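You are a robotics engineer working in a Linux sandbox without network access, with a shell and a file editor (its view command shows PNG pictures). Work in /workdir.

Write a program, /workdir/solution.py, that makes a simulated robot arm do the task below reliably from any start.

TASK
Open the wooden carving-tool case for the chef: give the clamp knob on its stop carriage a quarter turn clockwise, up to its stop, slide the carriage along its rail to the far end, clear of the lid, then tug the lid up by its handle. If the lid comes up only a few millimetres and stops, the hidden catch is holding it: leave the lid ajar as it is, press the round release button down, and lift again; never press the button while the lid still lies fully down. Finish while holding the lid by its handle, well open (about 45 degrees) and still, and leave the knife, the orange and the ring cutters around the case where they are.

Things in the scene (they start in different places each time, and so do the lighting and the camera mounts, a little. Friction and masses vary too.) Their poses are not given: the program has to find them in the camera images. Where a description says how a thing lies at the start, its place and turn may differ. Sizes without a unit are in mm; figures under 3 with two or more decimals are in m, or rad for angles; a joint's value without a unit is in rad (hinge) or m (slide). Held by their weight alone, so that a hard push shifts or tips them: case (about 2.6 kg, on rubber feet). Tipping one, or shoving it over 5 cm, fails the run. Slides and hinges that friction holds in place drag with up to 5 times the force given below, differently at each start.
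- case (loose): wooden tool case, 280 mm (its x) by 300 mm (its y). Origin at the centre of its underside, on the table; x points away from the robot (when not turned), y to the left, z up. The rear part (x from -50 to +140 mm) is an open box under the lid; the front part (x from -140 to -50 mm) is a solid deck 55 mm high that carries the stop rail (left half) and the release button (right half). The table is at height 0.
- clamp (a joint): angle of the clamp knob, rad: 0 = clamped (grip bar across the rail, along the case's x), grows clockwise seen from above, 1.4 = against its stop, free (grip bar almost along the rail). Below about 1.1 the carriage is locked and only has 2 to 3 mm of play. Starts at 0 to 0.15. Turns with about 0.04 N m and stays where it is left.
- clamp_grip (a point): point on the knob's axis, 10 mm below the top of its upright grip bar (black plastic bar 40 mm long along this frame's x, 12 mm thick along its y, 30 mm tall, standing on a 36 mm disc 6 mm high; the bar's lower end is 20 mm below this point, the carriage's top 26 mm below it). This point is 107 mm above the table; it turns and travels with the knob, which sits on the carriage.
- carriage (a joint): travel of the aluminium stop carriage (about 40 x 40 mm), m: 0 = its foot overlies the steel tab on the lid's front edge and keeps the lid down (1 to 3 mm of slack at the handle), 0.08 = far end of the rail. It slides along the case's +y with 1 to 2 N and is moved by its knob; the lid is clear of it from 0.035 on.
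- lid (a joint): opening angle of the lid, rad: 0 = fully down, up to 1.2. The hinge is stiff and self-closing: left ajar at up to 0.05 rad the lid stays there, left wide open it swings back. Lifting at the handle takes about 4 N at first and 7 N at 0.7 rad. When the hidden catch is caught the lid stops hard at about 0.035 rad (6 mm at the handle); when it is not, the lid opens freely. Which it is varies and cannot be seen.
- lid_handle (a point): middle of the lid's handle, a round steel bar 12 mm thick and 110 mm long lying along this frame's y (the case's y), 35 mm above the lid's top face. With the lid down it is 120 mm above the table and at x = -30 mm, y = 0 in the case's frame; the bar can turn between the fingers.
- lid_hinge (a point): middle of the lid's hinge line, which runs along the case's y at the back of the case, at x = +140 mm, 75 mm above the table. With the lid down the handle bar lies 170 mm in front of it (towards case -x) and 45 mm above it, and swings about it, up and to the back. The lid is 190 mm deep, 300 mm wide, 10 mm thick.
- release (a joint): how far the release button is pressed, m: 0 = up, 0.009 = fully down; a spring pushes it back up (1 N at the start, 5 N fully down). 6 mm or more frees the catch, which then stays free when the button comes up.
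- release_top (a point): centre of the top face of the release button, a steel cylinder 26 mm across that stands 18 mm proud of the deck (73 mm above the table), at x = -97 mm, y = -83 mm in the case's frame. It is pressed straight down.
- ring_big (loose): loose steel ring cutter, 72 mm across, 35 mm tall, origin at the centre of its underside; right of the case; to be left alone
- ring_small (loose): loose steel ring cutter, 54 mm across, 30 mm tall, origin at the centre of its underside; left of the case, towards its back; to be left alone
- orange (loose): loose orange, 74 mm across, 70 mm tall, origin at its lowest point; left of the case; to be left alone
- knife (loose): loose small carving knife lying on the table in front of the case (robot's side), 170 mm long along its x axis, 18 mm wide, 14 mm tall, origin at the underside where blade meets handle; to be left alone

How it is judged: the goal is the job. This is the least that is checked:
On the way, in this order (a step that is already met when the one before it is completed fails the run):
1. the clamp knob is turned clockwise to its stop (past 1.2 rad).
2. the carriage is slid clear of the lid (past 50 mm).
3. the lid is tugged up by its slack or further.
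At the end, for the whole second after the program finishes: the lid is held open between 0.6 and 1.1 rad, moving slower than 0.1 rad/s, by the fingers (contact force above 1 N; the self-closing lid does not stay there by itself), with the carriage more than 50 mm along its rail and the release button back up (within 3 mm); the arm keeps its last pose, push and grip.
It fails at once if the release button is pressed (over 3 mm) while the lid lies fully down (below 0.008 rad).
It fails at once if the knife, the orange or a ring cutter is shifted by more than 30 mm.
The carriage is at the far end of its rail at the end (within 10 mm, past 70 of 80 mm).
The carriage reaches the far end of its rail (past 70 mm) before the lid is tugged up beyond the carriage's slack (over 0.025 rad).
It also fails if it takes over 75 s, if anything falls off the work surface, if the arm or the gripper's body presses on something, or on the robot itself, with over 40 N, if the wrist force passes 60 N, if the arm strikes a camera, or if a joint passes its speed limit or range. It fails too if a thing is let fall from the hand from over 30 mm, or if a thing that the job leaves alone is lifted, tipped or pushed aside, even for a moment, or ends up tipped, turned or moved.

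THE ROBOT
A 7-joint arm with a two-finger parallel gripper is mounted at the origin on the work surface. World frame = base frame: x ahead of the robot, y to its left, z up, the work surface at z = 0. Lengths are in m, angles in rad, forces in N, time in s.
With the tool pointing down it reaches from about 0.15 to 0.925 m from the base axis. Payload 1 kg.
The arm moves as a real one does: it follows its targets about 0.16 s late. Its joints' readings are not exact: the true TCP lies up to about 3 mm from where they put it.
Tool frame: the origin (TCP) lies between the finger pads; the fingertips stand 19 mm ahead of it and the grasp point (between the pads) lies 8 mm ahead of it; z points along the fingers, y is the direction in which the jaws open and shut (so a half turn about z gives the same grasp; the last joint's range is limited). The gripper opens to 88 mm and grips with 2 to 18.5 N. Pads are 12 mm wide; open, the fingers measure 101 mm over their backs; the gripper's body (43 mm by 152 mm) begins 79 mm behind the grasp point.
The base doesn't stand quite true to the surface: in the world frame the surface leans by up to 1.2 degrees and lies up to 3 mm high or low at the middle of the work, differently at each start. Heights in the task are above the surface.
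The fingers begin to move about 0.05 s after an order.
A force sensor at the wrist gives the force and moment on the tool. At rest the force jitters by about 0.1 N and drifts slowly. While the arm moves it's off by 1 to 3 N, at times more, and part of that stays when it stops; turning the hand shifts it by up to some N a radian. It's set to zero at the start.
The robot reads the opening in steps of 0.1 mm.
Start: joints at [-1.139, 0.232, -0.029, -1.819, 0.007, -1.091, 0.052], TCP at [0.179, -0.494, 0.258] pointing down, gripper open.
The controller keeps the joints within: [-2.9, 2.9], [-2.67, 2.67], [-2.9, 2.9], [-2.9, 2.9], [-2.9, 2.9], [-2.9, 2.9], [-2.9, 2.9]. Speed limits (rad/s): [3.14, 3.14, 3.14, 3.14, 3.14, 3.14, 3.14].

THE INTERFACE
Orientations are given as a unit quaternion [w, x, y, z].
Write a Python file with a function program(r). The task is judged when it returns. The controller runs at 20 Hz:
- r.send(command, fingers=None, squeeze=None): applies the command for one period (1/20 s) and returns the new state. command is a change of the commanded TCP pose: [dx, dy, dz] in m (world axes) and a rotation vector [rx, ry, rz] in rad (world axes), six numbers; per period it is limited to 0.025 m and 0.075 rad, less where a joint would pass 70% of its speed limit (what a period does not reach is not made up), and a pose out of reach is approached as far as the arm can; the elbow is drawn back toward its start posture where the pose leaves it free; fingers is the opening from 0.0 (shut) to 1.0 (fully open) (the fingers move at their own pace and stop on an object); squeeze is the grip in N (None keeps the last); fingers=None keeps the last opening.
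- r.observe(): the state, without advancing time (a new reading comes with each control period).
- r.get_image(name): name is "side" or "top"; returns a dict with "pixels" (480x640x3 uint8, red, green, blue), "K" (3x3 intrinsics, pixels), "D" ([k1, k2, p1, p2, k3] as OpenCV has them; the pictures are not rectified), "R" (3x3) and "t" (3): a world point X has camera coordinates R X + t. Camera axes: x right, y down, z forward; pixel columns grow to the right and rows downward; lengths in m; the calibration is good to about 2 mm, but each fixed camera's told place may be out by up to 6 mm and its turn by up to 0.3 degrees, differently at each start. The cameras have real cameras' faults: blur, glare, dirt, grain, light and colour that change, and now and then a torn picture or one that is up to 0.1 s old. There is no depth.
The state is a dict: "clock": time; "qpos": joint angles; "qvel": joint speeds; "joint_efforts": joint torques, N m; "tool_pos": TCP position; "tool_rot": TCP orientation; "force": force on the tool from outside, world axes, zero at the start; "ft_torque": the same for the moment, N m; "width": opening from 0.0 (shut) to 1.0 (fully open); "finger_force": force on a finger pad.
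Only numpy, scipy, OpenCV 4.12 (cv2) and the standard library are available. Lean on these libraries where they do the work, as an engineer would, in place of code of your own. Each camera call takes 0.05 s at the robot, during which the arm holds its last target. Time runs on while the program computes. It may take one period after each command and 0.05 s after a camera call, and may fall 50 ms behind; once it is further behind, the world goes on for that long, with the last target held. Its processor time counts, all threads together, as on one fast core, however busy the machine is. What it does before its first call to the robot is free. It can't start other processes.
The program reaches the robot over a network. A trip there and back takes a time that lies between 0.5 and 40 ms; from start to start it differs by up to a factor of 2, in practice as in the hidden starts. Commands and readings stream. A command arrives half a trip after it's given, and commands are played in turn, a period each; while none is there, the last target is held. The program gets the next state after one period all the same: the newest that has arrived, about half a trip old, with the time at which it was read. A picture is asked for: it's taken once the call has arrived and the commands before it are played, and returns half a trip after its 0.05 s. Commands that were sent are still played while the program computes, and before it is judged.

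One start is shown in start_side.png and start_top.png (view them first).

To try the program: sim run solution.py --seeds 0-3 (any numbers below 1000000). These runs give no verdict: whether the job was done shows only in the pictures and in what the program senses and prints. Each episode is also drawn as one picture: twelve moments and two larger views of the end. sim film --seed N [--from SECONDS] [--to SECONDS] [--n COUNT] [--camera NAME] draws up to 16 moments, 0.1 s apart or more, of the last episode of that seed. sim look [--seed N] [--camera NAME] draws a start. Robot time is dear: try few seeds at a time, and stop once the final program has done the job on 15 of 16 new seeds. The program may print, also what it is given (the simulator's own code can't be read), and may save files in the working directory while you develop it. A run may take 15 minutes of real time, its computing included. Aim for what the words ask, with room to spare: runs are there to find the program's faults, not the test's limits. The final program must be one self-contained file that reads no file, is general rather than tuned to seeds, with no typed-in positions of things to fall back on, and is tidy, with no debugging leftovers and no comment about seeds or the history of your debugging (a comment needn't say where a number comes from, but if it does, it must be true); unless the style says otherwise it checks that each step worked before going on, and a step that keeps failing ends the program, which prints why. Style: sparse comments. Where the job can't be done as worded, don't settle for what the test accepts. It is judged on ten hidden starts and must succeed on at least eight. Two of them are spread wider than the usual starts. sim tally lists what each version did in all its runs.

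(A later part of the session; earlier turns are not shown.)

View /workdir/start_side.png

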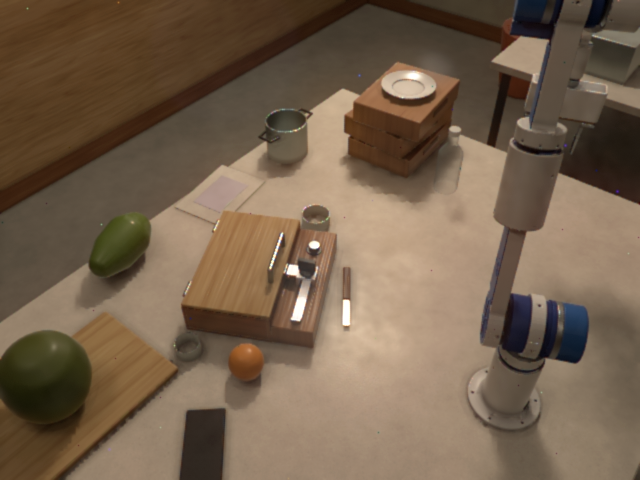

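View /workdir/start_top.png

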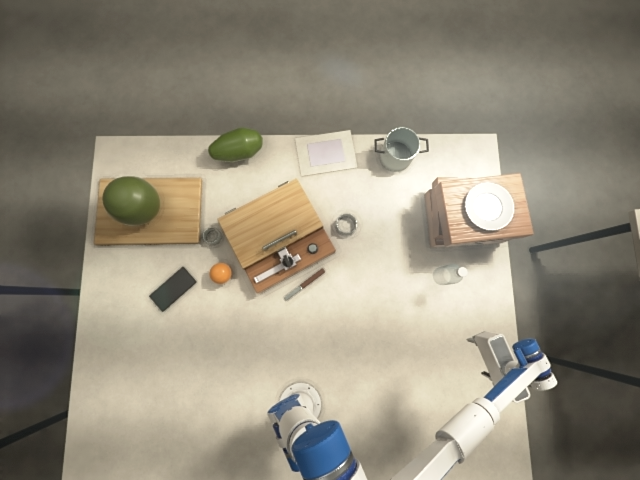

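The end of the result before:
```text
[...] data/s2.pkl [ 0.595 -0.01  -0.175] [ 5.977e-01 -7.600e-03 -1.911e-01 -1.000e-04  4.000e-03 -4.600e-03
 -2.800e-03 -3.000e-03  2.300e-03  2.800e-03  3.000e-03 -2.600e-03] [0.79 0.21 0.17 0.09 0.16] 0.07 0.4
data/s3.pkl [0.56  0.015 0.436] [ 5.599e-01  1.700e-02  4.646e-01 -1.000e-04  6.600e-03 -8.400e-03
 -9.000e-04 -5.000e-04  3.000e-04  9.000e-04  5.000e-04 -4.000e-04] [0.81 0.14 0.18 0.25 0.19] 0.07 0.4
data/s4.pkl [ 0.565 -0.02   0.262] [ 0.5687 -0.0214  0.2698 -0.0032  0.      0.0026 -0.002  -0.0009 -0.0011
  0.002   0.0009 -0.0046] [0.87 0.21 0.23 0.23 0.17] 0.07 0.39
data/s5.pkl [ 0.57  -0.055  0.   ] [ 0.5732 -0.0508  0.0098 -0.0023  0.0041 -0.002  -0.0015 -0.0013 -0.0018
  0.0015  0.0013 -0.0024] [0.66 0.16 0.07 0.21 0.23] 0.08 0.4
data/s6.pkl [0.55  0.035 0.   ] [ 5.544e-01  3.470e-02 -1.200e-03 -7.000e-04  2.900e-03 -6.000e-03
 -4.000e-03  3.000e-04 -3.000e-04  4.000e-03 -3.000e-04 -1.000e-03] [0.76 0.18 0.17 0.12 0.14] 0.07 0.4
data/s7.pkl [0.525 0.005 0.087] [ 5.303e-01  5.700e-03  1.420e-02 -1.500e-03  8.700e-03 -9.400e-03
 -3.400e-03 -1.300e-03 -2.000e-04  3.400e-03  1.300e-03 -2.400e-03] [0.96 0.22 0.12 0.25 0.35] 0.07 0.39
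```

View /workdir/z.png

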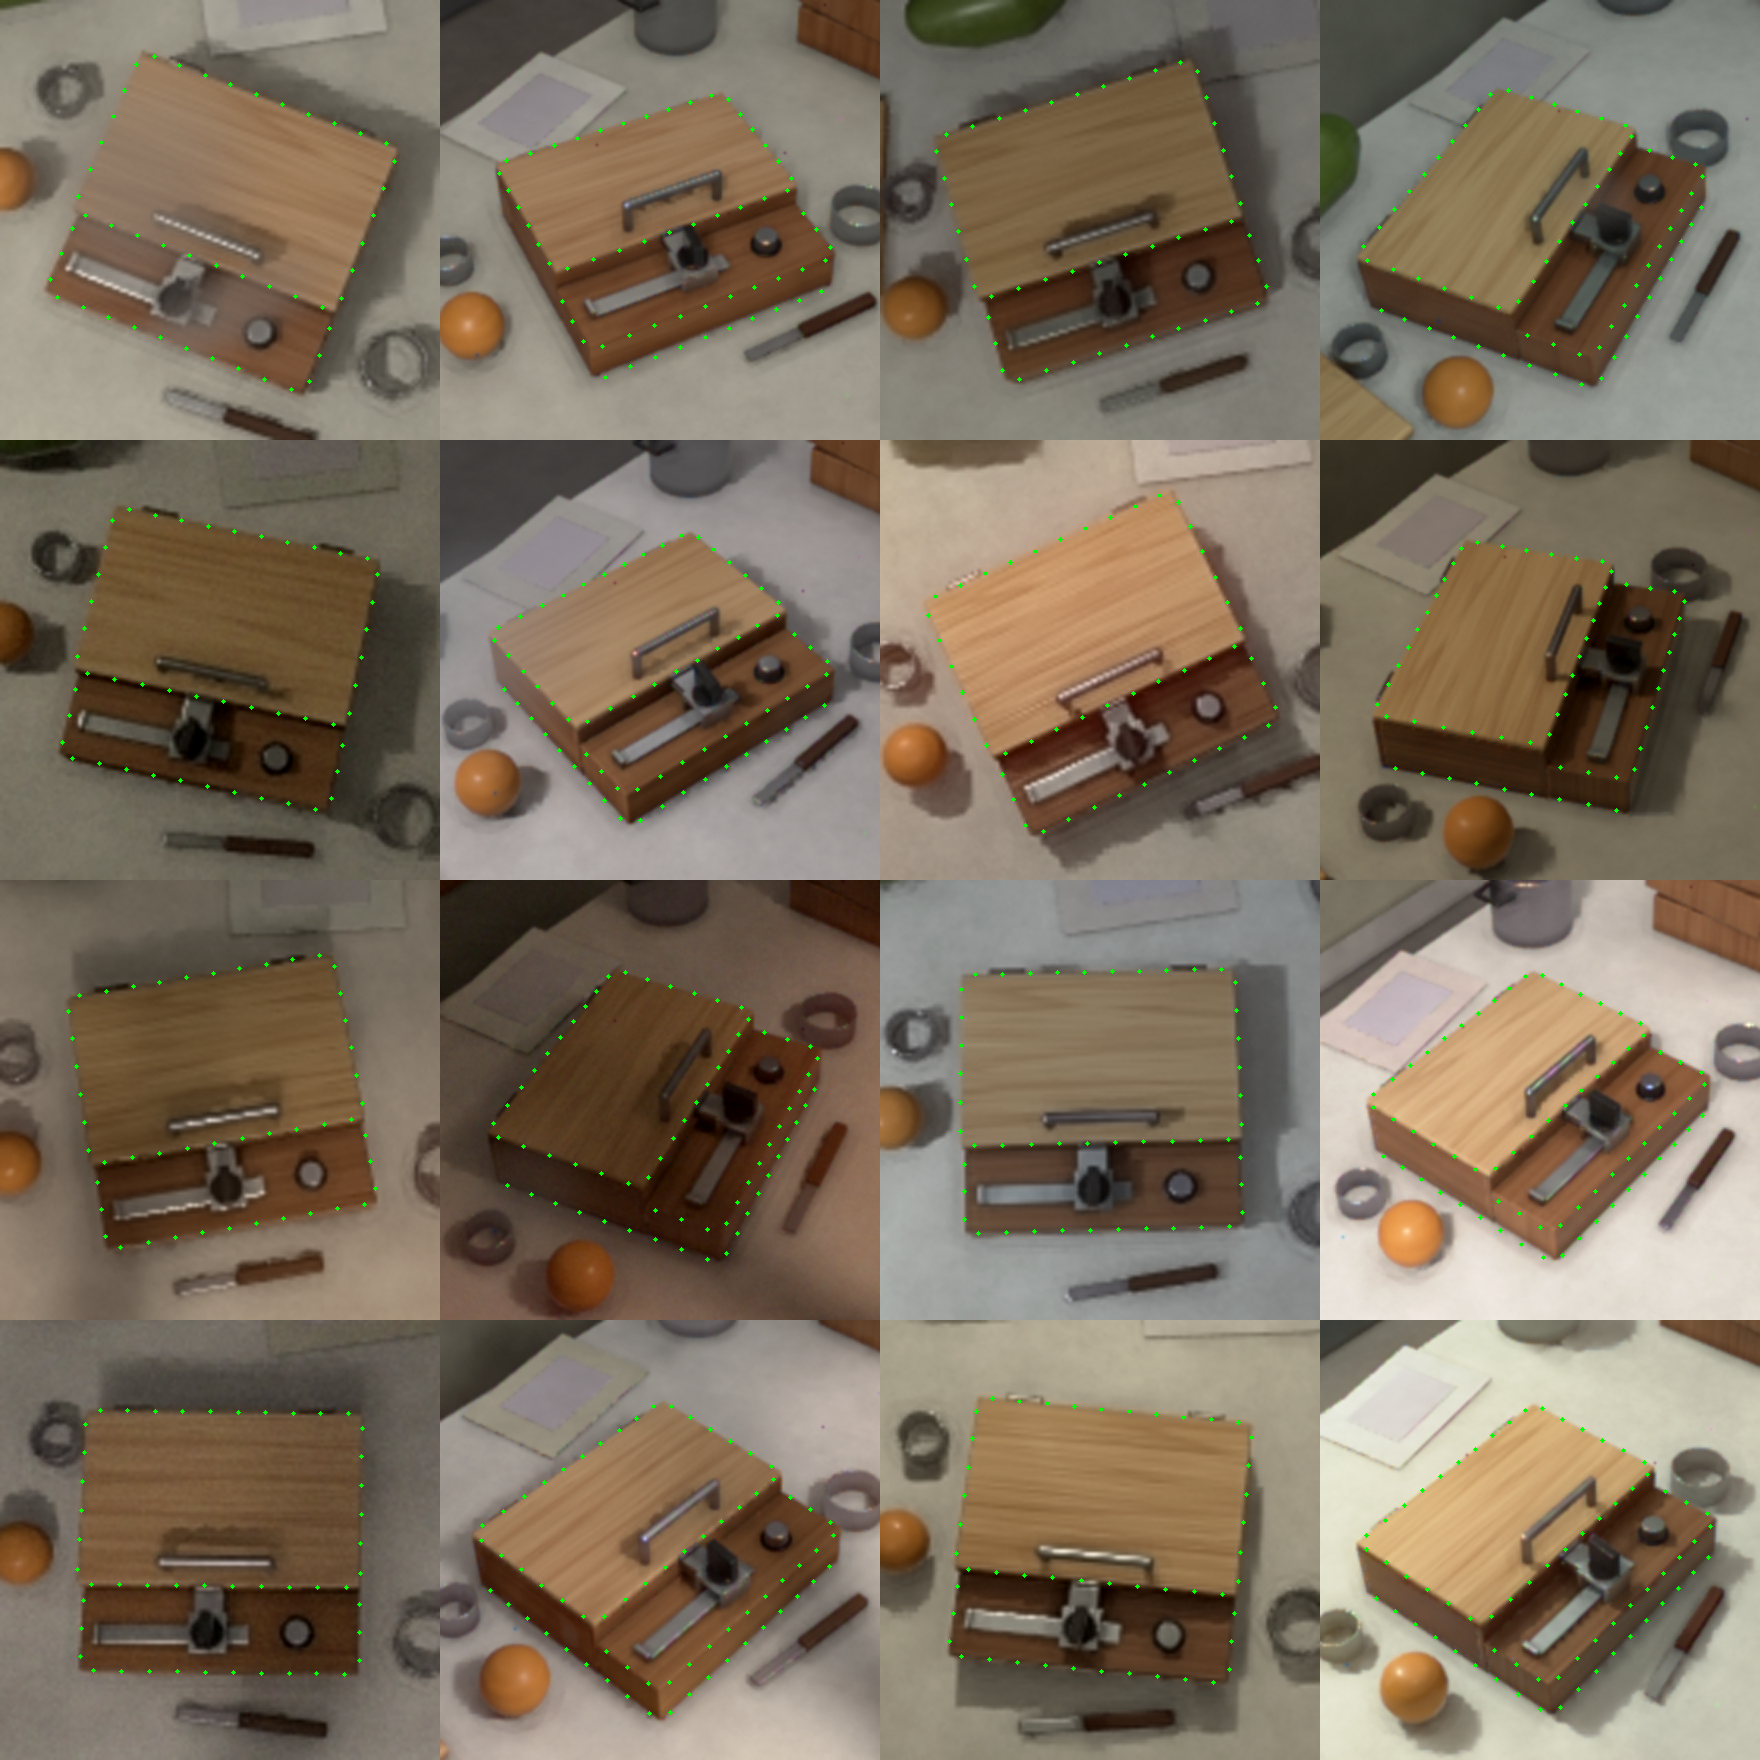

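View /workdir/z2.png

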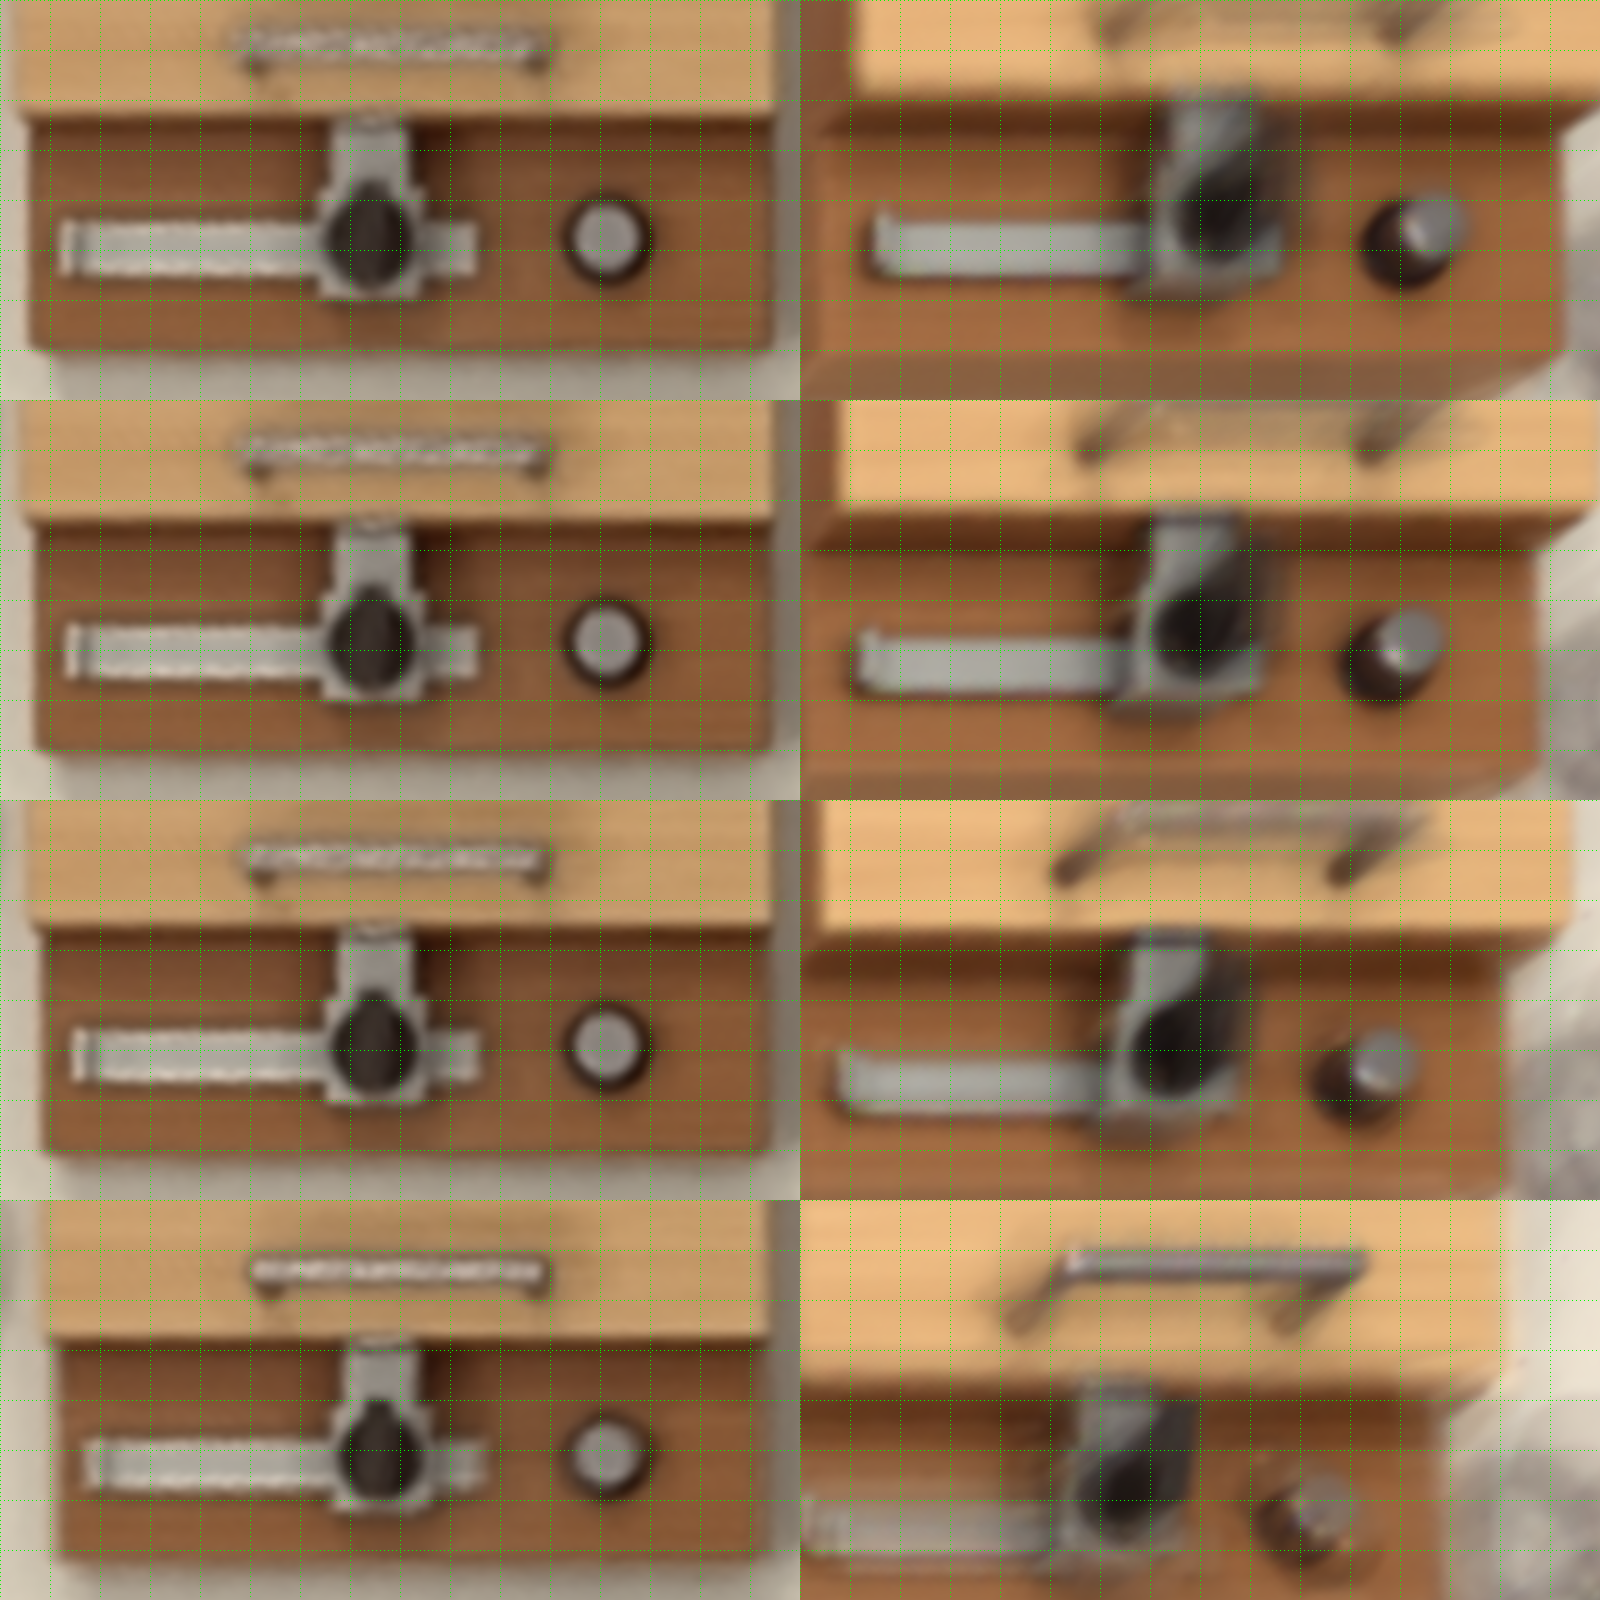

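```bash
cd /workdir; cat > logw.py <<'E'

_prog = program
def program(r):
    import pickle, time
    log = []
    class W:
        cmd = np.array(r.observe()['tool_pos'], float)
        def __getattr__(s, n): return getattr(r, n)
        def send(s, c, fingers=None, squeeze=None):
            st = r.send(c, fingers=fingers, squeeze=squeeze)
            s.cmd = s.cmd + np.array(c[:3]); log.append((dict(st), s.cmd, np.array(c), fingers, squeeze)); return st
    try:
        _prog(W())
    finally:
        fn = '/workdir/logs/l%d.pkl' % time.time_ns()
        pickle.dump((log, globals().get('DBG')), open(fn, 'wb')); print(fn)
E
mkdir -p logs; cat vis.py > exp.py; cat >> exp.py <<'E'

DBG={}
def down(yaw): return turn_z(yaw)@np.diag([1.,-1,-1])
def program(r):
    vs=[View([r.get_image(n) for _ in range(3)]) for n in('top','side')]
    p,q,place=max([fit_case(vs,c) for c in rough_poses(vs[0])],key=lambda f:f[1])
    Rc=Rotation.from_rotvec([p[4],p[5],0]).as_matrix()@turn_z(p[2]); o=p[[0,1,3]].copy()
    DBG.update(R=Rc,o=o)
    s=r.observe()
    A=dict(p=np.array(s['tool_pos']),R=Rotation.from_quat(s['tool_rot'],scalar_first=True),s=s)
    def go(P,R,**k):
        A['s']=r.send(np.r_[P-A['p'],(R*A['R'].inv()).as_rotvec()],**k);A['p']=P;A['R']=R
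    def mv(P,yaw,T,**k):
        P=o+Rc@(np.array(P)+[0,0,.008]);R=Rotation.from_matrix(Rc@down(yaw));p0,R0=A['p'],A['R'];w=(R*R0.inv()).as_rotvec();n=int(T*20)
        for i in range(1,n+1):
            u=i/n;u=u*u*(3-2*u);go(p0+u*(P-p0),Rotation.from_rotvec(u*w)*R0,**k)
    def wait(T,**k):
        for _ in range(int(T*20)):go(A['p'],A['R'],**k)
    K=np.array([-.1,.01,.107])
    mv(K+[0,0,.06],-np.pi/2-.075,3,fingers=.75);mv(K,-np.pi/2-.075,1);wait(.8)
    wait(1.5,fingers=0.,squeeze=3)
    wait(1,squeeze=8)
    wait(.7,fingers=.75)
    mv(K,-.075,1.8);wait(.7)
    wait(1.5,fingers=0.,squeeze=3)
    wait(1,squeeze=8)
    wait(.7,fingers=.5)
    mv(K+[0,0,.04],-.075,.8);wait(.7,fingers=0.)
    mv(K+[0,0,.028],-.075,.5);wait(.5)
    f0=A['s']['force'][2]
    for i in range(100):
        go(A['p']-[0,0,.0003],A['R'])
        if A['s']['force'][2]-f0>5:break
    wait(1)
    mv(K+[0,0,.06],-.075,.8)
E
cat logw.py >> exp.py; sim run exp.py --seeds 1
cat > dump.py <<'E'
import pickle,sys,glob,numpy as np
from scipy.spatial.transform import Rotation
fn=sys.argv[1] if sys.argv[1]!='-' else sorted(glob.glob('logs/*'))[-1]
log,D=pickle.load(open(fn,'rb'));R,o=D['R'],D['o']
a,b,k=float(sys.argv[2]),float(sys.argv[3]),int(sys.argv[4])
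for s,c,d,f,q in log[::k]:
    if a<=s['clock']<=b:
        M=R.T@Rotation.from_quat(s['tool_rot'],scalar_first=True).as_matrix()
        F=lambda v,n=1:' '.join('%7.*f'%(n,x) for x in v)
        print('%5.2f'%s['clock'],F((s['tool_pos']-o)@R*1e3-[0,0,8]),'|',F((c-s['tool_pos'])@R*1e3),'| y%6.3f'%np.arctan2(M[1,0],M[0,0]),'F',F(s['force']@R),'T',F(s['ft_torque']@R,2),'w%5.1f ff%5.1f'%(s['width']*88,s['finger_force']))
E
python3 dump.py - 3 30 2
```

```text
seed 1: ran (21.49 s, 0.47 s of it while the program computed)
  peaks (forces smoothed over 0.04 s; joint_speed as a share of its limit): {'wrist_N': 10.81, 'joint_speed': 0.38}
  printed:
    /workdir/logs/l1799226387459533432.pkl
seed 1 drawn, picture: /workdir/pics/film_9_1.png
1 run
 3.05  -254.1  -139.8   196.8 |    42.8    40.7    -8.6 | y-1.595 F    -1.0    -1.9    -1.5 T    0.01    0.01   -0.01 w 66.1 ff  0.0
 3.15  -232.6  -118.6   192.7 |    41.0    38.9    -8.2 | y-1.602 F     0.5     0.1     1.1 T   -0.00   -0.01   -0.01 w 66.1 ff  0.0
 3.25  -211.9   -98.3   188.8 |    38.6    36.5    -7.8 | y-1.609 F     1.1     1.3    -1.6 T   -0.01    0.00    0.01 w 66.1 ff  0.0
 3.35  -192.5   -79.2   185.1 |    36.0    33.8    -7.4 | y-1.615 F    -2.0    -0.8    -0.9 T    0.00   -0.01    0.00 w 66.1 ff  0.0
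 3.45  -174.3   -61.3   181.6 |    32.8    30.6    -6.8 | y-1.621 F    -0.1     0.5     1.2 T   -0.01   -0.01    0.01 w 66.1 ff  0.0
 3.55  -157.8   -44.9   178.5 |    29.3    27.0    -6.1 | y-1.626 F    -0.5     0.8    -1.2 T    0.00    0.00   -0.00 w 66.1 ff  0.0
 3.65  -143.0   -30.2   175.6 |    25.3    22.9    -5.3 | y-1.630 F     0.2     0.2    -2.0 T   -0.00   -0.00   -0.00 w 66.1 ff  0.0
 3.75  -129.7   -16.3   173.2 |    20.5    17.3    -4.5 | y-1.632 F     2.2     0.0    -0.2 T    0.03   -0.02    0.00 w 66.1 ff  0.0
 3.85  -118.8    -5.4   171.1 |    15.4    12.1    -3.5 | y-1.635 F     0.7     0.7    -1.1 T    0.02   -0.00    0.01 w 66.1 ff  0.0
 3.95  -110.3     2.1   169.4 |     9.9     7.6    -2.4 | y-1.639 F    -1.4     0.1    -2.2 T   -0.00   -0.02    0.00 w 66.1 ff  0.0
 4.05  -104.5     6.8   168.1 |     4.5     3.2    -1.6 | y-1.642 F     0.4     1.0     0.1 T   -0.01   -0.01    0.01 w 66.1 ff  0.0
 4.15  -101.6     9.0   167.3 |     1.6     1.0    -4.0 | y-1.644 F     0.3    -0.1     0.2 T    0.00   -0.01    0.01 w 66.1 ff  0.0
 4.25  -100.8     9.6   165.9 |     0.8     0.5    -8.3 | y-1.645 F    -0.2    -0.5    -0.2 T    0.01    0.01   -0.01 w 66.1 ff  0.0
 4.35   -99.8     9.6   162.8 |    -0.2     0.4   -12.7 | y-1.647 F    -0.0     0.0     0.5 T   -0.02    0.02   -0.01 w 66.1 ff  0.0
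 4.45   -98.9     9.6   157.4 |    -1.1     0.5   -16.0 | y-1.647 F    -0.3    -0.0     0.7 T    0.00    0.00    0.00 w 66.1 ff  0.0
 4.55   -99.4     9.7   149.5 |    -0.6     0.3   -17.1 | y-1.647 F     1.4    -0.1     0.9 T   -0.01   -0.01   -0.01 w 66.1 ff  0.0
 4.65   -99.8     9.9   140.7 |    -0.2     0.2   -16.9 | y-1.647 F     0.7    -1.0     0.5 T    0.01   -0.00    0.00 w 66.1 ff  0.0
 4.75  -100.0     9.9   131.8 |    -0.1     0.1   -15.5 | y-1.646 F     0.6     0.1     0.6 T   -0.01    0.02    0.00 w 66.1 ff  0.0
 4.85  -100.1     9.9   123.4 |     0.1     0.1   -12.8 | y-1.646 F     0.6     0.0     0.4 T   -0.00   -0.00    0.00 w 66.1 ff  0.0
 4.95  -100.1     9.9   116.3 |     0.1     0.1    -8.9 | y-1.646 F    -0.8    -0.6    -0.3 T   -0.01   -0.01    0.01 w 66.1 ff  0.0
 5.05  -100.2     9.9   110.9 |     0.2     0.1    -4.0 | y-1.645 F    -0.8     0.2    -0.1 T   -0.01    0.01   -0.01 w 66.1 ff  0.0
 5.15  -100.2     9.9   108.2 |     0.2     0.1    -1.2 | y-1.646 F     0.1     0.0     0.4 T   -0.02   -0.00    0.01 w 66.1 ff  0.0
 5.25  -100.4     9.9   107.2 |     0.4     0.1    -0.2 | y-1.646 F     0.0     0.5    -0.3 T   -0.00    0.01    0.01 w 66.1 ff  0.0
 5.35  -101.0    10.0   106.7 |     1.0     0.0     0.2 | y-1.646 F    -0.1    -0.1     0.2 T   -0.01    0.01    0.02 w 66.1 ff  0.0
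 5.45  -101.1    10.0   106.6 |     1.0     0.1     0.3 | y-1.646 F    -0.0     0.1     0.1 T   -0.01    0.01   -0.01 w 66.1 ff  0.0
 5.55  -100.6    10.0   106.8 |     0.6     0.1     0.1 | y-1.646 F     0.2     0.1     0.3 T   -0.00    0.00   -0.01 w 66.1 ff  0.0
 5.65  -100.4     9.9   106.9 |     0.4     0.1     0.1 | y-1.646 F    -0.1     0.2    -0.1 T    0.00    0.00   -0.01 w 66.1 ff  0.0
 5.75  -100.2    10.0   106.9 |     0.2     0.1     0.0 | y-1.646 F     0.0     0.4     0.1 T   -0.01    0.00    0.00 w 66.1 ff  0.0
 5.85  -100.2     9.9   107.0 |     0.2     0.1    -0.0 | y-1.646 F    -0.2     0.2     0.2 T    0.00   -0.00   -0.00 w 66.1 ff  0.0
 5.95  -100.1     9.9   107.0 |     0.1     0.1    -0.0 | y-1.646 F    -0.3     0.3     0.0 T    0.00    0.00    0.00 w 60.8 ff  0.0
 6.05   -99.4     9.9   107.1 |    -0.6     0.1    -0.1 | y-1.646 F     3.7    -1.3     0.3 T   -0.10   -0.70    0.02 w 44.3 ff  2.4
 6.15   -97.4     9.8   107.3 |    -2.6     0.2    -0.4 | y-1.645 F     4.7    -0.7    -3.7 T   -0.13   -0.69   -0.00 w 40.0 ff  3.0
 6.25   -97.5     9.8   107.4 |    -2.6     0.2    -0.4 | y-1.645 F     5.1    -0.6    -4.4 T   -0.17   -0.80   -0.00 w 40.0 ff  3.0
 6.35   -97.5     9.8   107.4 |    -2.6     0.2    -0.4 | y-1.645 F     5.1    -0.9    -4.7 T   -0.16   -0.78   -0.01 w 40.0 ff  3.0
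 6.45   -97.5     9.8   107.3 |    -2.5     0.2    -0.4 | y-1.645 F     5.0    -0.8    -4.5 T   -0.16   -0.79   -0.01 w 40.0 ff  3.0
 6.55   -97.5     9.8   107.4 |    -2.5     0.2    -0.4 | y-1.645 F     5.1    -0.7    -4.4 T   -0.16   -0.79   -0.01 w 40.0 ff  3.0
 6.65   -97.5     9.8   107.4 |    -2.5     0.2    -0.4 | y-1.645 F     5.0    -0.7    -4.4 T   -0.16   -0.79    0.00 w 40.0 ff  3.0
 6.75   -97.5     9.8   107.4 |    -2.6     0.2    -0.4 | y-1.645 F     5.2    -0.7    -4.3 T   -0.15   -0.79   -0.01 w 40.0 ff  3.0
 6.85   -97.5     9.8   107.4 |    -2.5     0.2    -0.4 | y-1.645 F     5.1    -0.7    -4.3 T   -0.15   -0.77    0.01 w 40.0 ff  3.0
 6.95   -97.5     9.8   107.4 |    -2.5     0.2    -0.4 | y-1.645 F     5.1    -0.7    -4.5 T   -0.17   -0.79   -0.00 w 40.0 ff  3.0
 7.05   -97.5     9.8   107.4 |    -2.5     0.2    -0.4 | y-1.645 F     5.1    -0.9    -4.5 T   -0.16   -0.80    0.01 w 40.0 ff  3.0
 7.15   -97.5     9.8   107.4 |    -2.5     0.2    -0.4 | y-1.645 F     5.1    -0.8    -4.3 T   -0.15   -0.79    0.01 w 40.0 ff  3.0
 7.25   -97.5     9.8   107.4 |    -2.6     0.2    -0.4 | y-1.645 F     4.9    -0.7    -4.3 T   -0.15   -0.77   -0.00 w 40.0 ff  3.0
 7.35   -97.5     9.8   107.4 |    -2.5     0.2    -0.4 | y-1.645 F     4.6    -1.0    -4.4 T   -0.15   -0.72   -0.01 w 39.8 ff  8.0
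 7.45   -97.5     9.8   107.4 |    -2.5     0.2    -0.4 | y-1.645 F     5.2    -0.9    -4.4 T   -0.17   -0.74    0.01 w 39.8 ff  8.0
 7.55   -97.5     9.8   107.4 |    -2.5     0.2    -0.4 | y-1.645 F     5.1    -0.9    -4.3 T   -0.16   -0.75   -0.02 w 39.8 ff  8.0
 7.65   -97.5     9.8   107.3 |    -2.5     0.2    -0.4 | y-1.645 F     5.1    -0.9    -4.3 T   -0.15   -0.76   -0.02 w 39.8 ff  8.0
 7.75   -97.5     9.8   107.4 |    -2.5     0.2    -0.4 | y-1.645 F     5.0    -1.0    -4.2 T   -0.17   -0.74   -0.01 w 39.8 ff  8.0
 7.85   -97.5     9.8   107.4 |    -2.5     0.2    -0.4 | y-1.645 F     5.0    -0.7    -4.3 T   -0.15   -0.76    0.00 w 39.8 ff  8.0
 7.95   -97.5     9.8   107.3 |    -2.5     0.2    -0.4 | y-1.645 F     5.0    -0.9    -4.3 T   -0.16   -0.76   -0.02 w 39.8 ff  8.0
 8.05   -97.5     9.8   107.4 |    -2.5     0.2    -0.4 | y-1.645 F     5.1    -0.7    -4.3 T   -0.15   -0.74   -0.01 w 39.8 ff  8.0
 8.15   -97.5     9.8   107.3 |    -2.5     0.2    -0.4 | y-1.645 F     5.0    -0.8    -4.2 T   -0.17   -0.75   -0.01 w 39.8 ff  8.0
 8.25   -97.5     9.8   107.4 |    -2.5     0.2    -0.4 | y-1.645 F     5.0    -1.0    -4.3 T   -0.17   -0.76   -0.01 w 39.8 ff  8.0
 8.35   -97.5     9.8   107.3 |    -2.5     0.2    -0.4 | y-1.645 F     5.0    -0.9    -4.3 T   -0.17   -0.76   -0.01 w 39.8 ff  8.0
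 8.45   -98.9    10.0   107.3 |    -1.1     0.1    -0.3 | y-1.646 F    -0.4     0.1    -0.0 T    0.01    0.09   -0.01 w 45.1 ff  0.0
 8.55   -99.5     9.8   107.2 |    -0.6     0.2    -0.3 | y-1.646 F    -0.1     0.3     0.2 T   -0.01   -0.00   -0.02 w 60.8 ff  0.0
 8.65   -99.7     9.9   107.2 |    -0.3     0.1    -0.2 | y-1.646 F    -0.2     0.2    -0.0 T   -0.02    0.00    0.00 w 65.3 ff  0.0
 8.75   -99.9    10.0   107.2 |    -0.1     0.1    -0.3 | y-1.646 F    -0.0     0.1     0.1 T   -0.02    0.01   -0.01 w 65.9 ff  0.0
 8.85  -100.0    10.0   107.3 |     0.0     0.1    -0.3 | y-1.646 F    -0.1     0.1     0.1 T   -0.01    0.01   -0.00 w 66.1 ff  0.0
 8.95  -100.2    10.0   107.2 |     0.2     0.1    -0.3 | y-1.646 F    -0.2     0.2    -0.0 T   -0.00    0.01    0.01 w 66.1 ff  0.0
 9.05  -100.4    10.0   107.0 |     0.4     0.1    -0.1 | y-1.646 F     0.1     0.1    -0.1 T   -0.01   -0.01    0.00 w 66.1 ff  0.0
 9.15  -100.6    10.0   106.8 |     0.6     0.1     0.1 | y-1.645 F     0.1     0.0     0.3 T   -0.01   -0.01    0.00 w 66.1 ff  0.0
 9.25  -100.6     9.9   106.8 |     0.6     0.1     0.2 | y-1.633 F     0.5     0.2     0.3 T   -0.01    0.02   -0.00 w 66.1 ff  0.0
 9.35  -100.3     9.4   106.8 |     0.3     0.6     0.2 | y-1.603 F    -0.5    -0.3     0.2 T    0.00    0.01    0.01 w 66.1 ff  0.0
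 9.45  -100.0     9.6   106.4 |    -0.1     0.5     0.6 | y-1.551 F    -0.2     0.7    -0.1 T   -0.01   -0.00   -0.00 w 66.1 ff  0.0
 9.55  -100.1     9.7   106.0 |     0.1     0.4     1.0 | y-1.478 F     0.7     0.8     0.4 T    0.00    0.00    0.00 w 66.1 ff  0.0
 9.65  -100.1     9.7   105.9 |     0.1     0.4     1.0 | y-1.388 F     0.3    -0.6     0.0 T   -0.02   -0.02   -0.01 w 66.1 ff  0.0
 9.75  -100.1     9.7   105.9 |     0.1     0.4     1.0 | y-1.284 F     0.3     0.4     1.0 T   -0.01    0.00    0.00 w 66.1 ff  0.0
 9.85  -100.1     9.7   105.9 |     0.1     0.4     1.0 | y-1.169 F     0.4    -0.1     0.7 T    0.01   -0.01    0.00 w 66.1 ff  0.0
 9.95  -100.1     9.7   105.9 |     0.1     0.4     1.1 | y-1.046 F     0.5     0.3    -0.7 T   -0.01    0.00    0.02 w 66.1 ff  0.0
10.05  -100.1     9.7   105.9 |     0.1     0.4     1.1 | y-0.918 F     2.4     0.5     1.2 T   -0.01   -0.00    0.01 w 66.1 ff  0.0
10.15  -100.1     9.7   105.9 |     0.1     0.3     1.1 | y-0.789 F     0.8     0.2     1.6 T   -0.02   -0.00   -0.01 w 66.1 ff  0.0
10.25  -100.1     9.7   105.9 |     0.1     0.3     1.1 | y-0.662 F     1.2     0.6     1.0 T    0.00   -0.00    0.01 w 66.1 ff  0.0
10.35  -100.1     9.7   105.9 |     0.1     0.3     1.1 | y-0.539 F     1.2    -0.0     0.5 T   -0.01    0.01    0.03 w 66.1 ff  0.0
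10.45  -100.0     9.7   105.9 |     0.0     0.3     1.1 | y-0.425 F     0.8     1.0     1.6 T   -0.02    0.01    0.02 w 66.1 ff  0.0
10.55  -100.0     9.7   105.9 |    -0.0     0.3     1.1 | y-0.322 F     0.4     0.0    -0.7 T   -0.00    0.01    0.02 w 66.1 ff  0.0
10.65  -100.0     9.7   105.9 |    -0.1     0.3     1.1 | y-0.235 F     1.0     0.9    -0.5 T   -0.00   -0.00    0.03 w 66.1 ff  0.0
10.75  -100.0     9.7   105.9 |    -0.1     0.3     1.1 | y-0.164 F     0.9     1.5    -0.6 T    0.00   -0.01    0.03 w 66.1 ff  0.0
10.85  -100.0     9.7   105.9 |    -0.1     0.3     1.1 | y-0.115 F     0.5     2.3     0.6 T   -0.01   -0.01    0.03 w 66.1 ff  0.0
10.95  -100.1    10.2   105.9 |     0.1    -0.2     1.1 | y-0.088 F     1.2     1.8     0.4 T    0.02    0.01    0.03 w 66.1 ff  0.0
11.05  -100.9    10.1   105.8 |     0.9    -0.1     1.2 | y-0.079 F     0.5     1.6     0.3 T    0.02    0.00    0.03 w 66.1 ff  0.0
11.15  -101.0     9.9   106.1 |     1.0     0.2     0.9 | y-0.076 F     1.0     1.3    -0.5 T   -0.00    0.01    0.03 w 66.1 ff  0.0
11.25  -100.6     9.9   106.6 |     0.6     0.2     0.3 | y-0.075 F     0.9     1.2     0.1 T    0.01    0.02    0.03 w 66.1 ff  0.0
11.35  -100.3     9.9   107.1 |     0.3     0.1    -0.2 | y-0.075 F     1.1     1.4    -0.2 T   -0.01   -0.00    0.03 w 66.1 ff  0.0
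11.45  -100.1     9.9   107.6 |     0.1     0.1    -0.6 | y-0.075 F     0.9     1.0    -0.2 T   -0.01    0.00    0.02 w 66.1 ff  0.0
11.55  -100.0     9.9   107.8 |     0.0     0.1    -0.8 | y-0.075 F     1.0     1.1     0.1 T    0.00    0.00    0.03 w 66.1 ff  0.0
11.65  -100.1     9.9   107.5 |     0.0     0.1    -0.6 | y-0.075 F     0.8     1.0    -0.1 T   -0.01   -0.00    0.02 w 60.8 ff  0.0
11.75  -100.1    10.0   107.3 |     0.1     0.1    -0.3 | y-0.075 F     1.0     1.2    -0.1 T    0.00    0.00    0.03 w 44.2 ff  0.0
11.85  -100.1     9.9   107.1 |     0.1     0.1    -0.2 | y-0.075 F     0.7     1.0     0.1 T    0.01    0.00    0.01 w 25.9 ff  0.0
11.95  -100.4     7.1   107.1 |     0.4     2.9    -0.2 | y-0.078 F     1.0    -1.7     0.2 T   -0.51   -0.04    0.04 w 12.1 ff  3.0
12.05  -100.4     7.2   107.1 |     0.4     2.8    -0.2 | y-0.078 F     0.7    -3.5    -0.3 T   -0.84   -0.01    0.04 w 12.1 ff  3.0
12.15  -100.4     7.3   107.1 |     0.4     2.7    -0.2 | y-0.078 F     0.6    -4.2    -0.4 T   -0.99    0.03    0.03 w 12.1 ff  3.0
12.25  -100.4     7.3   107.1 |     0.4     2.7    -0.2 | y-0.078 F     0.8    -4.2    -0.3 T   -0.98    0.04    0.04 w 12.1 ff  3.0
12.35  -100.4     7.3   107.1 |     0.4     2.7    -0.2 | y-0.078 F     0.7    -4.4    -0.2 T   -0.99    0.02    0.04 w 12.1 ff  3.0
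12.45  -100.4     7.3   107.1 |     0.4     2.7    -0.2 | y-0.078 F     0.7    -4.3    -0.1 T   -0.99    0.03    0.06 w 12.1 ff  3.0
12.55  -100.4     7.3   107.1 |     0.4     2.7    -0.2 | y-0.078 F     0.7    -4.2    -0.2 T   -0.97    0.02    0.05 w 12.1 ff  3.0
12.65  -100.4     7.3   107.1 |     0.4     2.7    -0.2 | y-0.078 F     0.7    -4.1    -0.1 T   -0.99    0.02    0.04 w 12.1 ff  3.0
12.75  -100.4     7.4   107.1 |     0.4     2.7    -0.2 | y-0.078 F     0.5    -4.2    -0.2 T   -0.99    0.03    0.05 w 12.1 ff  3.0
12.85  -100.4     7.4   107.1 |     0.4     2.7    -0.2 | y-0.078 F     0.8    -4.1    -0.0 T   -0.99    0.03    0.02 w 12.1 ff  3.0
12.95  -100.4     7.3   107.1 |     0.4     2.7    -0.2 | y-0.078 F     0.5    -4.0     0.2 T   -1.00    0.03    0.04 w 12.1 ff  3.0
13.05  -100.4     7.3   107.1 |     0.4     2.7    -0.2 | y-0.078 F     0.4    -4.0    -0.0 T   -1.01    0.03    0.07 w 12.0 ff  8.0
13.15  -100.4     7.3   107.1 |     0.4     2.7    -0.2 | y-0.078 F     0.4    -4.2    -0.1 T   -1.02    0.04    0.05 w 12.0 ff  8.0
13.25  -100.4     7.3   107.1 |     0.4     2.7    -0.2 | y-0.078 F     0.5    -4.1    -0.0 T   -1.01    0.05    0.04 w 12.0 ff  8.0
13.35  -100.4     7.3   107.1 |     0.4     2.7    -0.2 | y-0.078 F     0.6    -4.0     0.0 T   -1.03    0.06    0.06 w 12.0 ff  8.0
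13.45  -100.4     7.3   107.1 |     0.4     2.7    -0.2 | y-0.078 F     0.4    -4.3    -0.0 T   -1.03    0.06    0.05 w 12.0 ff  8.0
13.55  -100.4     7.3   107.1 |     0.4     2.7    -0.2 | y-0.078 F     0.4    -4.1    -0.0 T   -1.01    0.09    0.04 w 12.0 ff  8.0
13.65  -100.4     7.3   107.1 |     0.4     2.7    -0.2 | y-0.078 F     0.5    -4.0     0.1 T   -1.02    0.09    0.07 w 12.0 ff  8.0
13.75  -100.4     7.3   107.1 |     0.4     2.7    -0.2 | y-0.078 F     0.3    -4.1     0.2 T   -1.01    0.07    0.06 w 12.0 ff  8.0
13.85  -100.4     7.4   107.1 |     0.4     2.7    -0.2 | y-0.078 F     0.3    -4.0     0.0 T   -1.02    0.08    0.07 w 12.0 ff  8.0
13.95  -100.4     7.3   107.1 |     0.4     2.7    -0.2 | y-0.078 F     0.2    -4.1     0.2 T   -1.02    0.08    0.06 w 12.0 ff  8.0
14.05  -100.4     7.3   107.1 |     0.4     2.7    -0.2 | y-0.078 F     0.4    -3.9     0.1 T   -1.01    0.11    0.05 w 12.0 ff  8.0
14.15  -100.2     9.3   107.0 |     0.1     0.7    -0.1 | y-0.078 F     1.6     1.4     0.3 T    0.03    0.00    0.01 w 17.1 ff  0.0
14.25   -99.6    11.7   106.9 |    -0.4    -1.7     0.0 | y-0.073 F     0.7     1.1     0.9 T    0.00    0.00    0.01 w 33.7 ff  0.0
14.35   -99.6    12.2   106.9 |    -0.5    -2.2     0.1 | y-0.072 F     0.6     1.3     0.1 T    0.00    0.00    0.03 w 42.7 ff  0.0
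14.45   -99.8    11.4   106.9 |    -0.2    -1.4     0.0 | y-0.073 F     0.1     1.8    -0.2 T   -0.01    0.01    0.02 w 43.9 ff  0.0
14.55   -99.9    10.8   107.0 |    -0.1    -0.8    -0.0 | y-0.074 F     0.6     1.6    -0.2 T   -0.01    0.00    0.03 w 44.0 ff  0.0
14.65  -100.0    10.4   107.0 |    -0.0    -0.4    -0.0 | y-0.074 F     0.7     1.2     0.0 T    0.00   -0.00    0.01 w 44.0 ff  0.0
14.75  -100.0    10.2   107.0 |     0.0    -0.2     0.4 | y-0.075 F     0.9     1.2    -0.2 T    0.01   -0.00    0.03 w 44.0 ff  0.0
14.85  -100.1    10.1   107.1 |     0.1    -0.0     3.6 | y-0.075 F     0.7     1.6     0.2 T   -0.00   -0.01    0.03 w 44.0 ff  0.0
14.95  -100.4    10.0   107.5 |     0.4     0.0     8.7 | y-0.075 F     0.4     1.3    -0.4 T    0.01   -0.00    0.03 w 44.0 ff  0.0
15.05  -100.6    10.0   110.5 |     0.6     0.0    12.8 | y-0.075 F     0.7     1.6    -0.1 T   -0.01    0.01    0.02 w 44.0 ff  0.0
15.15  -100.3     9.9   116.4 |     0.3     0.1    14.3 | y-0.075 F     0.4     0.6    -0.4 T   -0.01   -0.00    0.02 w 44.0 ff  0.0
15.25  -100.1     9.9   123.7 |     0.1     0.1    14.0 | y-0.075 F     0.6     1.4    -0.6 T    0.01    0.00    0.03 w 44.0 ff  0.0
15.35   -99.9     9.9   131.2 |    -0.1     0.1    12.1 | y-0.075 F     1.3     0.5     0.1 T    0.01    0.01    0.02 w 44.0 ff  0.0
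15.45   -99.9     9.9   138.0 |    -0.2     0.1     8.6 | y-0.075 F     0.2     1.2     0.3 T   -0.00    0.01    0.01 w 44.0 ff  0.0
15.55   -99.8     9.9   143.1 |    -0.2     0.1     3.8 | y-0.075 F     0.4     1.6     0.0 T   -0.00    0.01    0.03 w 44.0 ff  0.0
15.65   -99.8     9.9   145.9 |    -0.2     0.1     1.0 | y-0.075 F     0.4     1.4    -0.3 T   -0.01    0.00    0.03 w 38.8 ff  0.0
15.75  -100.0     9.9   146.7 |     0.0     0.1     0.3 | y-0.075 F     0.5     1.7    -0.4 T    0.01    0.01    0.04 w 22.3 ff  0.0
15.85  -100.2     9.9   146.8 |     0.1     0.1     0.1 | y-0.075 F     0.6     1.5     0.0 T    0.01   -0.01    0.03 w  4.9 ff  0.0
15.95  -100.2     9.9   147.0 |     0.1     0.1     0.0 | y-0.075 F     0.5     1.3    -0.1 T    0.01   -0.01    0.02 w  0.6 ff  0.0
16.05  -100.1     9.9   147.1 |     0.1     0.1    -0.1 | y-0.075 F     0.4     1.4    -0.2 T    0.01   -0.01    0.03 w  0.4 ff  0.0
16.15  -100.1     9.9   147.2 |     0.0     0.1    -0.3 | y-0.075 F     0.6     1.4    -0.1 T    0.01   -0.03    0.03 w  0.4 ff  0.0
16.25  -100.0     9.9   147.3 |     0.0     0.1    -0.7 | y-0.075 F     0.4     1.4    -0.2 T    0.01   -0.00    0.02 w  0.4 ff  0.0
16.35  -100.0     9.9   147.4 |     0.0     0.1    -3.1 | y-0.075 F     0.4     1.3    -0.1 T    0.00    0.00    0.02 w  0.4 ff  0.0
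16.45   -99.8     9.9   147.0 |    -0.2     0.1    -6.0 | y-0.075 F     0.7     1.5    -0.0 T    0.01   -0.01    0.03 w  0.4 ff  0.0
16.55   -98.8     9.9   145.1 |    -1.2     0.2    -7.5 | y-0.075 F     0.5     1.5    -0.2 T    0.02   -0.01    0.04 w  0.4 ff  0.0
16.65   -99.0     9.9   141.6 |    -1.0     0.1    -6.3 | y-0.075 F     0.6     1.3     0.2 T    0.01    0.00    0.02 w  0.4 ff  0.0
16.75   -99.6     9.9   138.0 |    -0.4     0.1    -3.0 | y-0.075 F     0.4     1.7     0.4 T   -0.00    0.01    0.02 w  0.4 ff  0.0
16.85   -99.9     9.9   135.9 |    -0.1     0.1    -0.9 | y-0.075 F     0.9     1.3    -0.3 T    0.00   -0.01    0.04 w  0.4 ff  0.0
16.95   -99.9     9.9   135.3 |    -0.1     0.1    -0.3 | y-0.075 F     0.5     1.2     0.2 T    0.02    0.02    0.01 w  0.4 ff  0.0
17.05   -99.9     9.9   135.2 |    -0.1     0.1    -0.2 | y-0.075 F     0.7     1.3     0.1 T    0.01   -0.01    0.02 w  0.4 ff  0.0
17.15  -100.0     9.9   135.1 |    -0.0     0.1    -0.2 | y-0.075 F     0.9     1.4    -0.0 T   -0.00    0.00    0.03 w  0.4 ff  0.0
17.25  -100.1     9.9   135.1 |     0.1     0.1    -0.4 | y-0.075 F     0.8     1.4    -0.1 T    0.00    0.00    0.02 w  0.4 ff  0.0
17.35  -100.1     9.9   135.0 |     0.1     0.1    -0.9 | y-0.075 F     0.7     1.3    -0.3 T   -0.01    0.01    0.02 w  0.4 ff  0.0
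17.45  -100.0     9.9   134.6 |     0.0     0.1    -1.1 | y-0.075 F     0.7     1.6     0.3 T    0.01    0.00    0.04 w  0.4 ff  0.0
17.55   -99.9     9.9   134.2 |    -0.1     0.1    -1.3 | y-0.075 F     0.9     1.5    -0.2 T   -0.01   -0.00    0.01 w  0.4 ff  0.0
17.65  -100.0     9.9   133.5 |     0.0     0.1    -1.2 | y-0.075 F     0.5     1.3    -0.1 T   -0.01   -0.00    0.02 w  0.4 ff  0.0
17.75  -100.1     9.9   132.8 |     0.0     0.1    -1.2 | y-0.075 F     0.8     1.5     0.2 T   -0.01   -0.01    0.03 w  0.4 ff  0.0
17.85  -100.1     9.9   132.3 |     0.1     0.1    -1.2 | y-0.075 F     1.2     1.6     0.2 T    0.01   -0.01    0.03 w  0.4 ff  0.0
17.95  -100.1     9.9   131.7 |     0.0     0.1    -1.2 | y-0.075 F     0.8     1.6     0.0 T    0.01   -0.00    0.02 w  0.4 ff  0.0
18.05  -100.1     9.9   131.1 |     0.0     0.1    -1.2 | y-0.075 F     0.9     1.6     0.1 T   -0.01    0.00    0.04 w  0.4 ff  0.0
18.15  -100.1     9.9   130.5 |     0.1     0.1    -1.2 | y-0.075 F     0.9     1.3    -0.0 T    0.01   -0.01    0.03 w  0.4 ff  0.0
18.25  -100.0     9.9   130.2 |    -0.0     0.1    -1.5 | y-0.075 F     0.2     1.3     3.4 T    0.03    0.15    0.02 w  0.4 ff  1.5
18.35   -99.9     9.8   130.0 |    -0.1     0.2    -2.0 | y-0.075 F    -0.9     1.7     6.0 T    0.08    0.34    0.02 w  0.4 ff  2.8
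18.45   -99.8     9.8   129.9 |    -0.2     0.2    -1.9 | y-0.075 F    -2.4     2.3     8.8 T    0.13    0.54    0.02 w  0.4 ff  4.2
18.55   -99.8     9.7   129.9 |    -0.2     0.2    -1.8 | y-0.075 F    -2.7     2.3     9.7 T    0.14    0.63    0.02 w  0.4 ff  4.7
18.65   -99.8     9.8   129.9 |    -0.2     0.2    -1.8 | y-0.075 F    -2.7     2.3     9.9 T    0.14    0.63    0.01 w  0.4 ff  4.8
18.75   -99.8     9.8   129.9 |    -0.3     0.2    -1.8 | y-0.075 F    -2.6     2.1    10.2 T    0.14    0.63    0.01 w  0.4 ff  4.9
18.85   -99.8     9.8   129.9 |    -0.2     0.2    -1.8 | y-0.075 F    -2.3     2.2    10.2 T    0.14    0.60    0.02 w  0.4 ff  4.9
18.95   -99.8     9.8   129.9 |    -0.2     0.2    -1.8 | y-0.075 F    -2.3     2.1    10.0 T    0.14    0.58   -0.00 w  0.4 ff  5.0
19.05   -99.8     9.8   129.9 |    -0.2     0.2    -1.8 | y-0.075 F    -2.2     2.3    10.3 T    0.13    0.57    0.02 w  0.4 ff  5.0
19.15   -99.8     9.8   129.9 |    -0.2     0.2    -1.8 | y-0.075 F    -2.3     1.9    10.3 T    0.11    0.56    0.01 w  0.4 ff  5.1
19.25   -99.8     9.7   129.9 |    -0.2     0.2    -1.8 | y-0.075 F    -2.2     1.9    10.8 T    0.13    0.54    0.01 w  0.4 ff  5.1
19.35   -99.9     9.8   129.8 |    -0.2     0.2    -1.8 | y-0.075 F    -2.1     2.2    10.5 T    0.14    0.53    0.01 w  0.4 ff  5.2
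19.45   -99.9     9.8   129.9 |    -0.2     0.2    -0.1 | y-0.075 F    -2.0     1.7    10.7 T    0.13    0.52    0.01 w  0.4 ff  5.2
19.55   -99.9     9.8   129.9 |    -0.2     0.2     4.3 | y-0.075 F    -1.7     2.0     9.8 T    0.12    0.50    0.01 w  0.4 ff  4.9
19.65  -100.2     9.9   130.2 |     0.1     0.1    10.1 | y-0.075 F     0.5     1.2     1.3 T   -0.01   -0.03    0.02 w  0.4 ff  0.6
19.75  -101.8    10.1   132.7 |     1.8    -0.1    14.8 | y-0.075 F     0.1     0.4    -0.2 T    0.00   -0.01    0.01 w  0.4 ff  0.0
19.85  -101.3    10.0   139.4 |     1.3     0.0    15.3 | y-0.075 F     0.6     1.1    -0.5 T   -0.03   -0.00    0.01 w  0.4 ff  0.0
19.95  -100.5    10.0   147.2 |     0.5    -0.0    13.6 | y-0.075 F     0.8     1.3    -0.1 T    0.01    0.01    0.03 w  0.4 ff  0.0
20.05  -100.2    10.0   154.6 |     0.2     0.0    10.7 | y-0.075 F     0.1     1.7    -0.1 T   -0.01    0.01    0.04 w  0.4 ff  0.0
20.15  -100.0    10.0   160.7 |     0.0     0.1     6.2 | y-0.075 F     0.3     1.7     0.5 T    0.00   -0.01    0.04 w  0.4 ff  0.0
```

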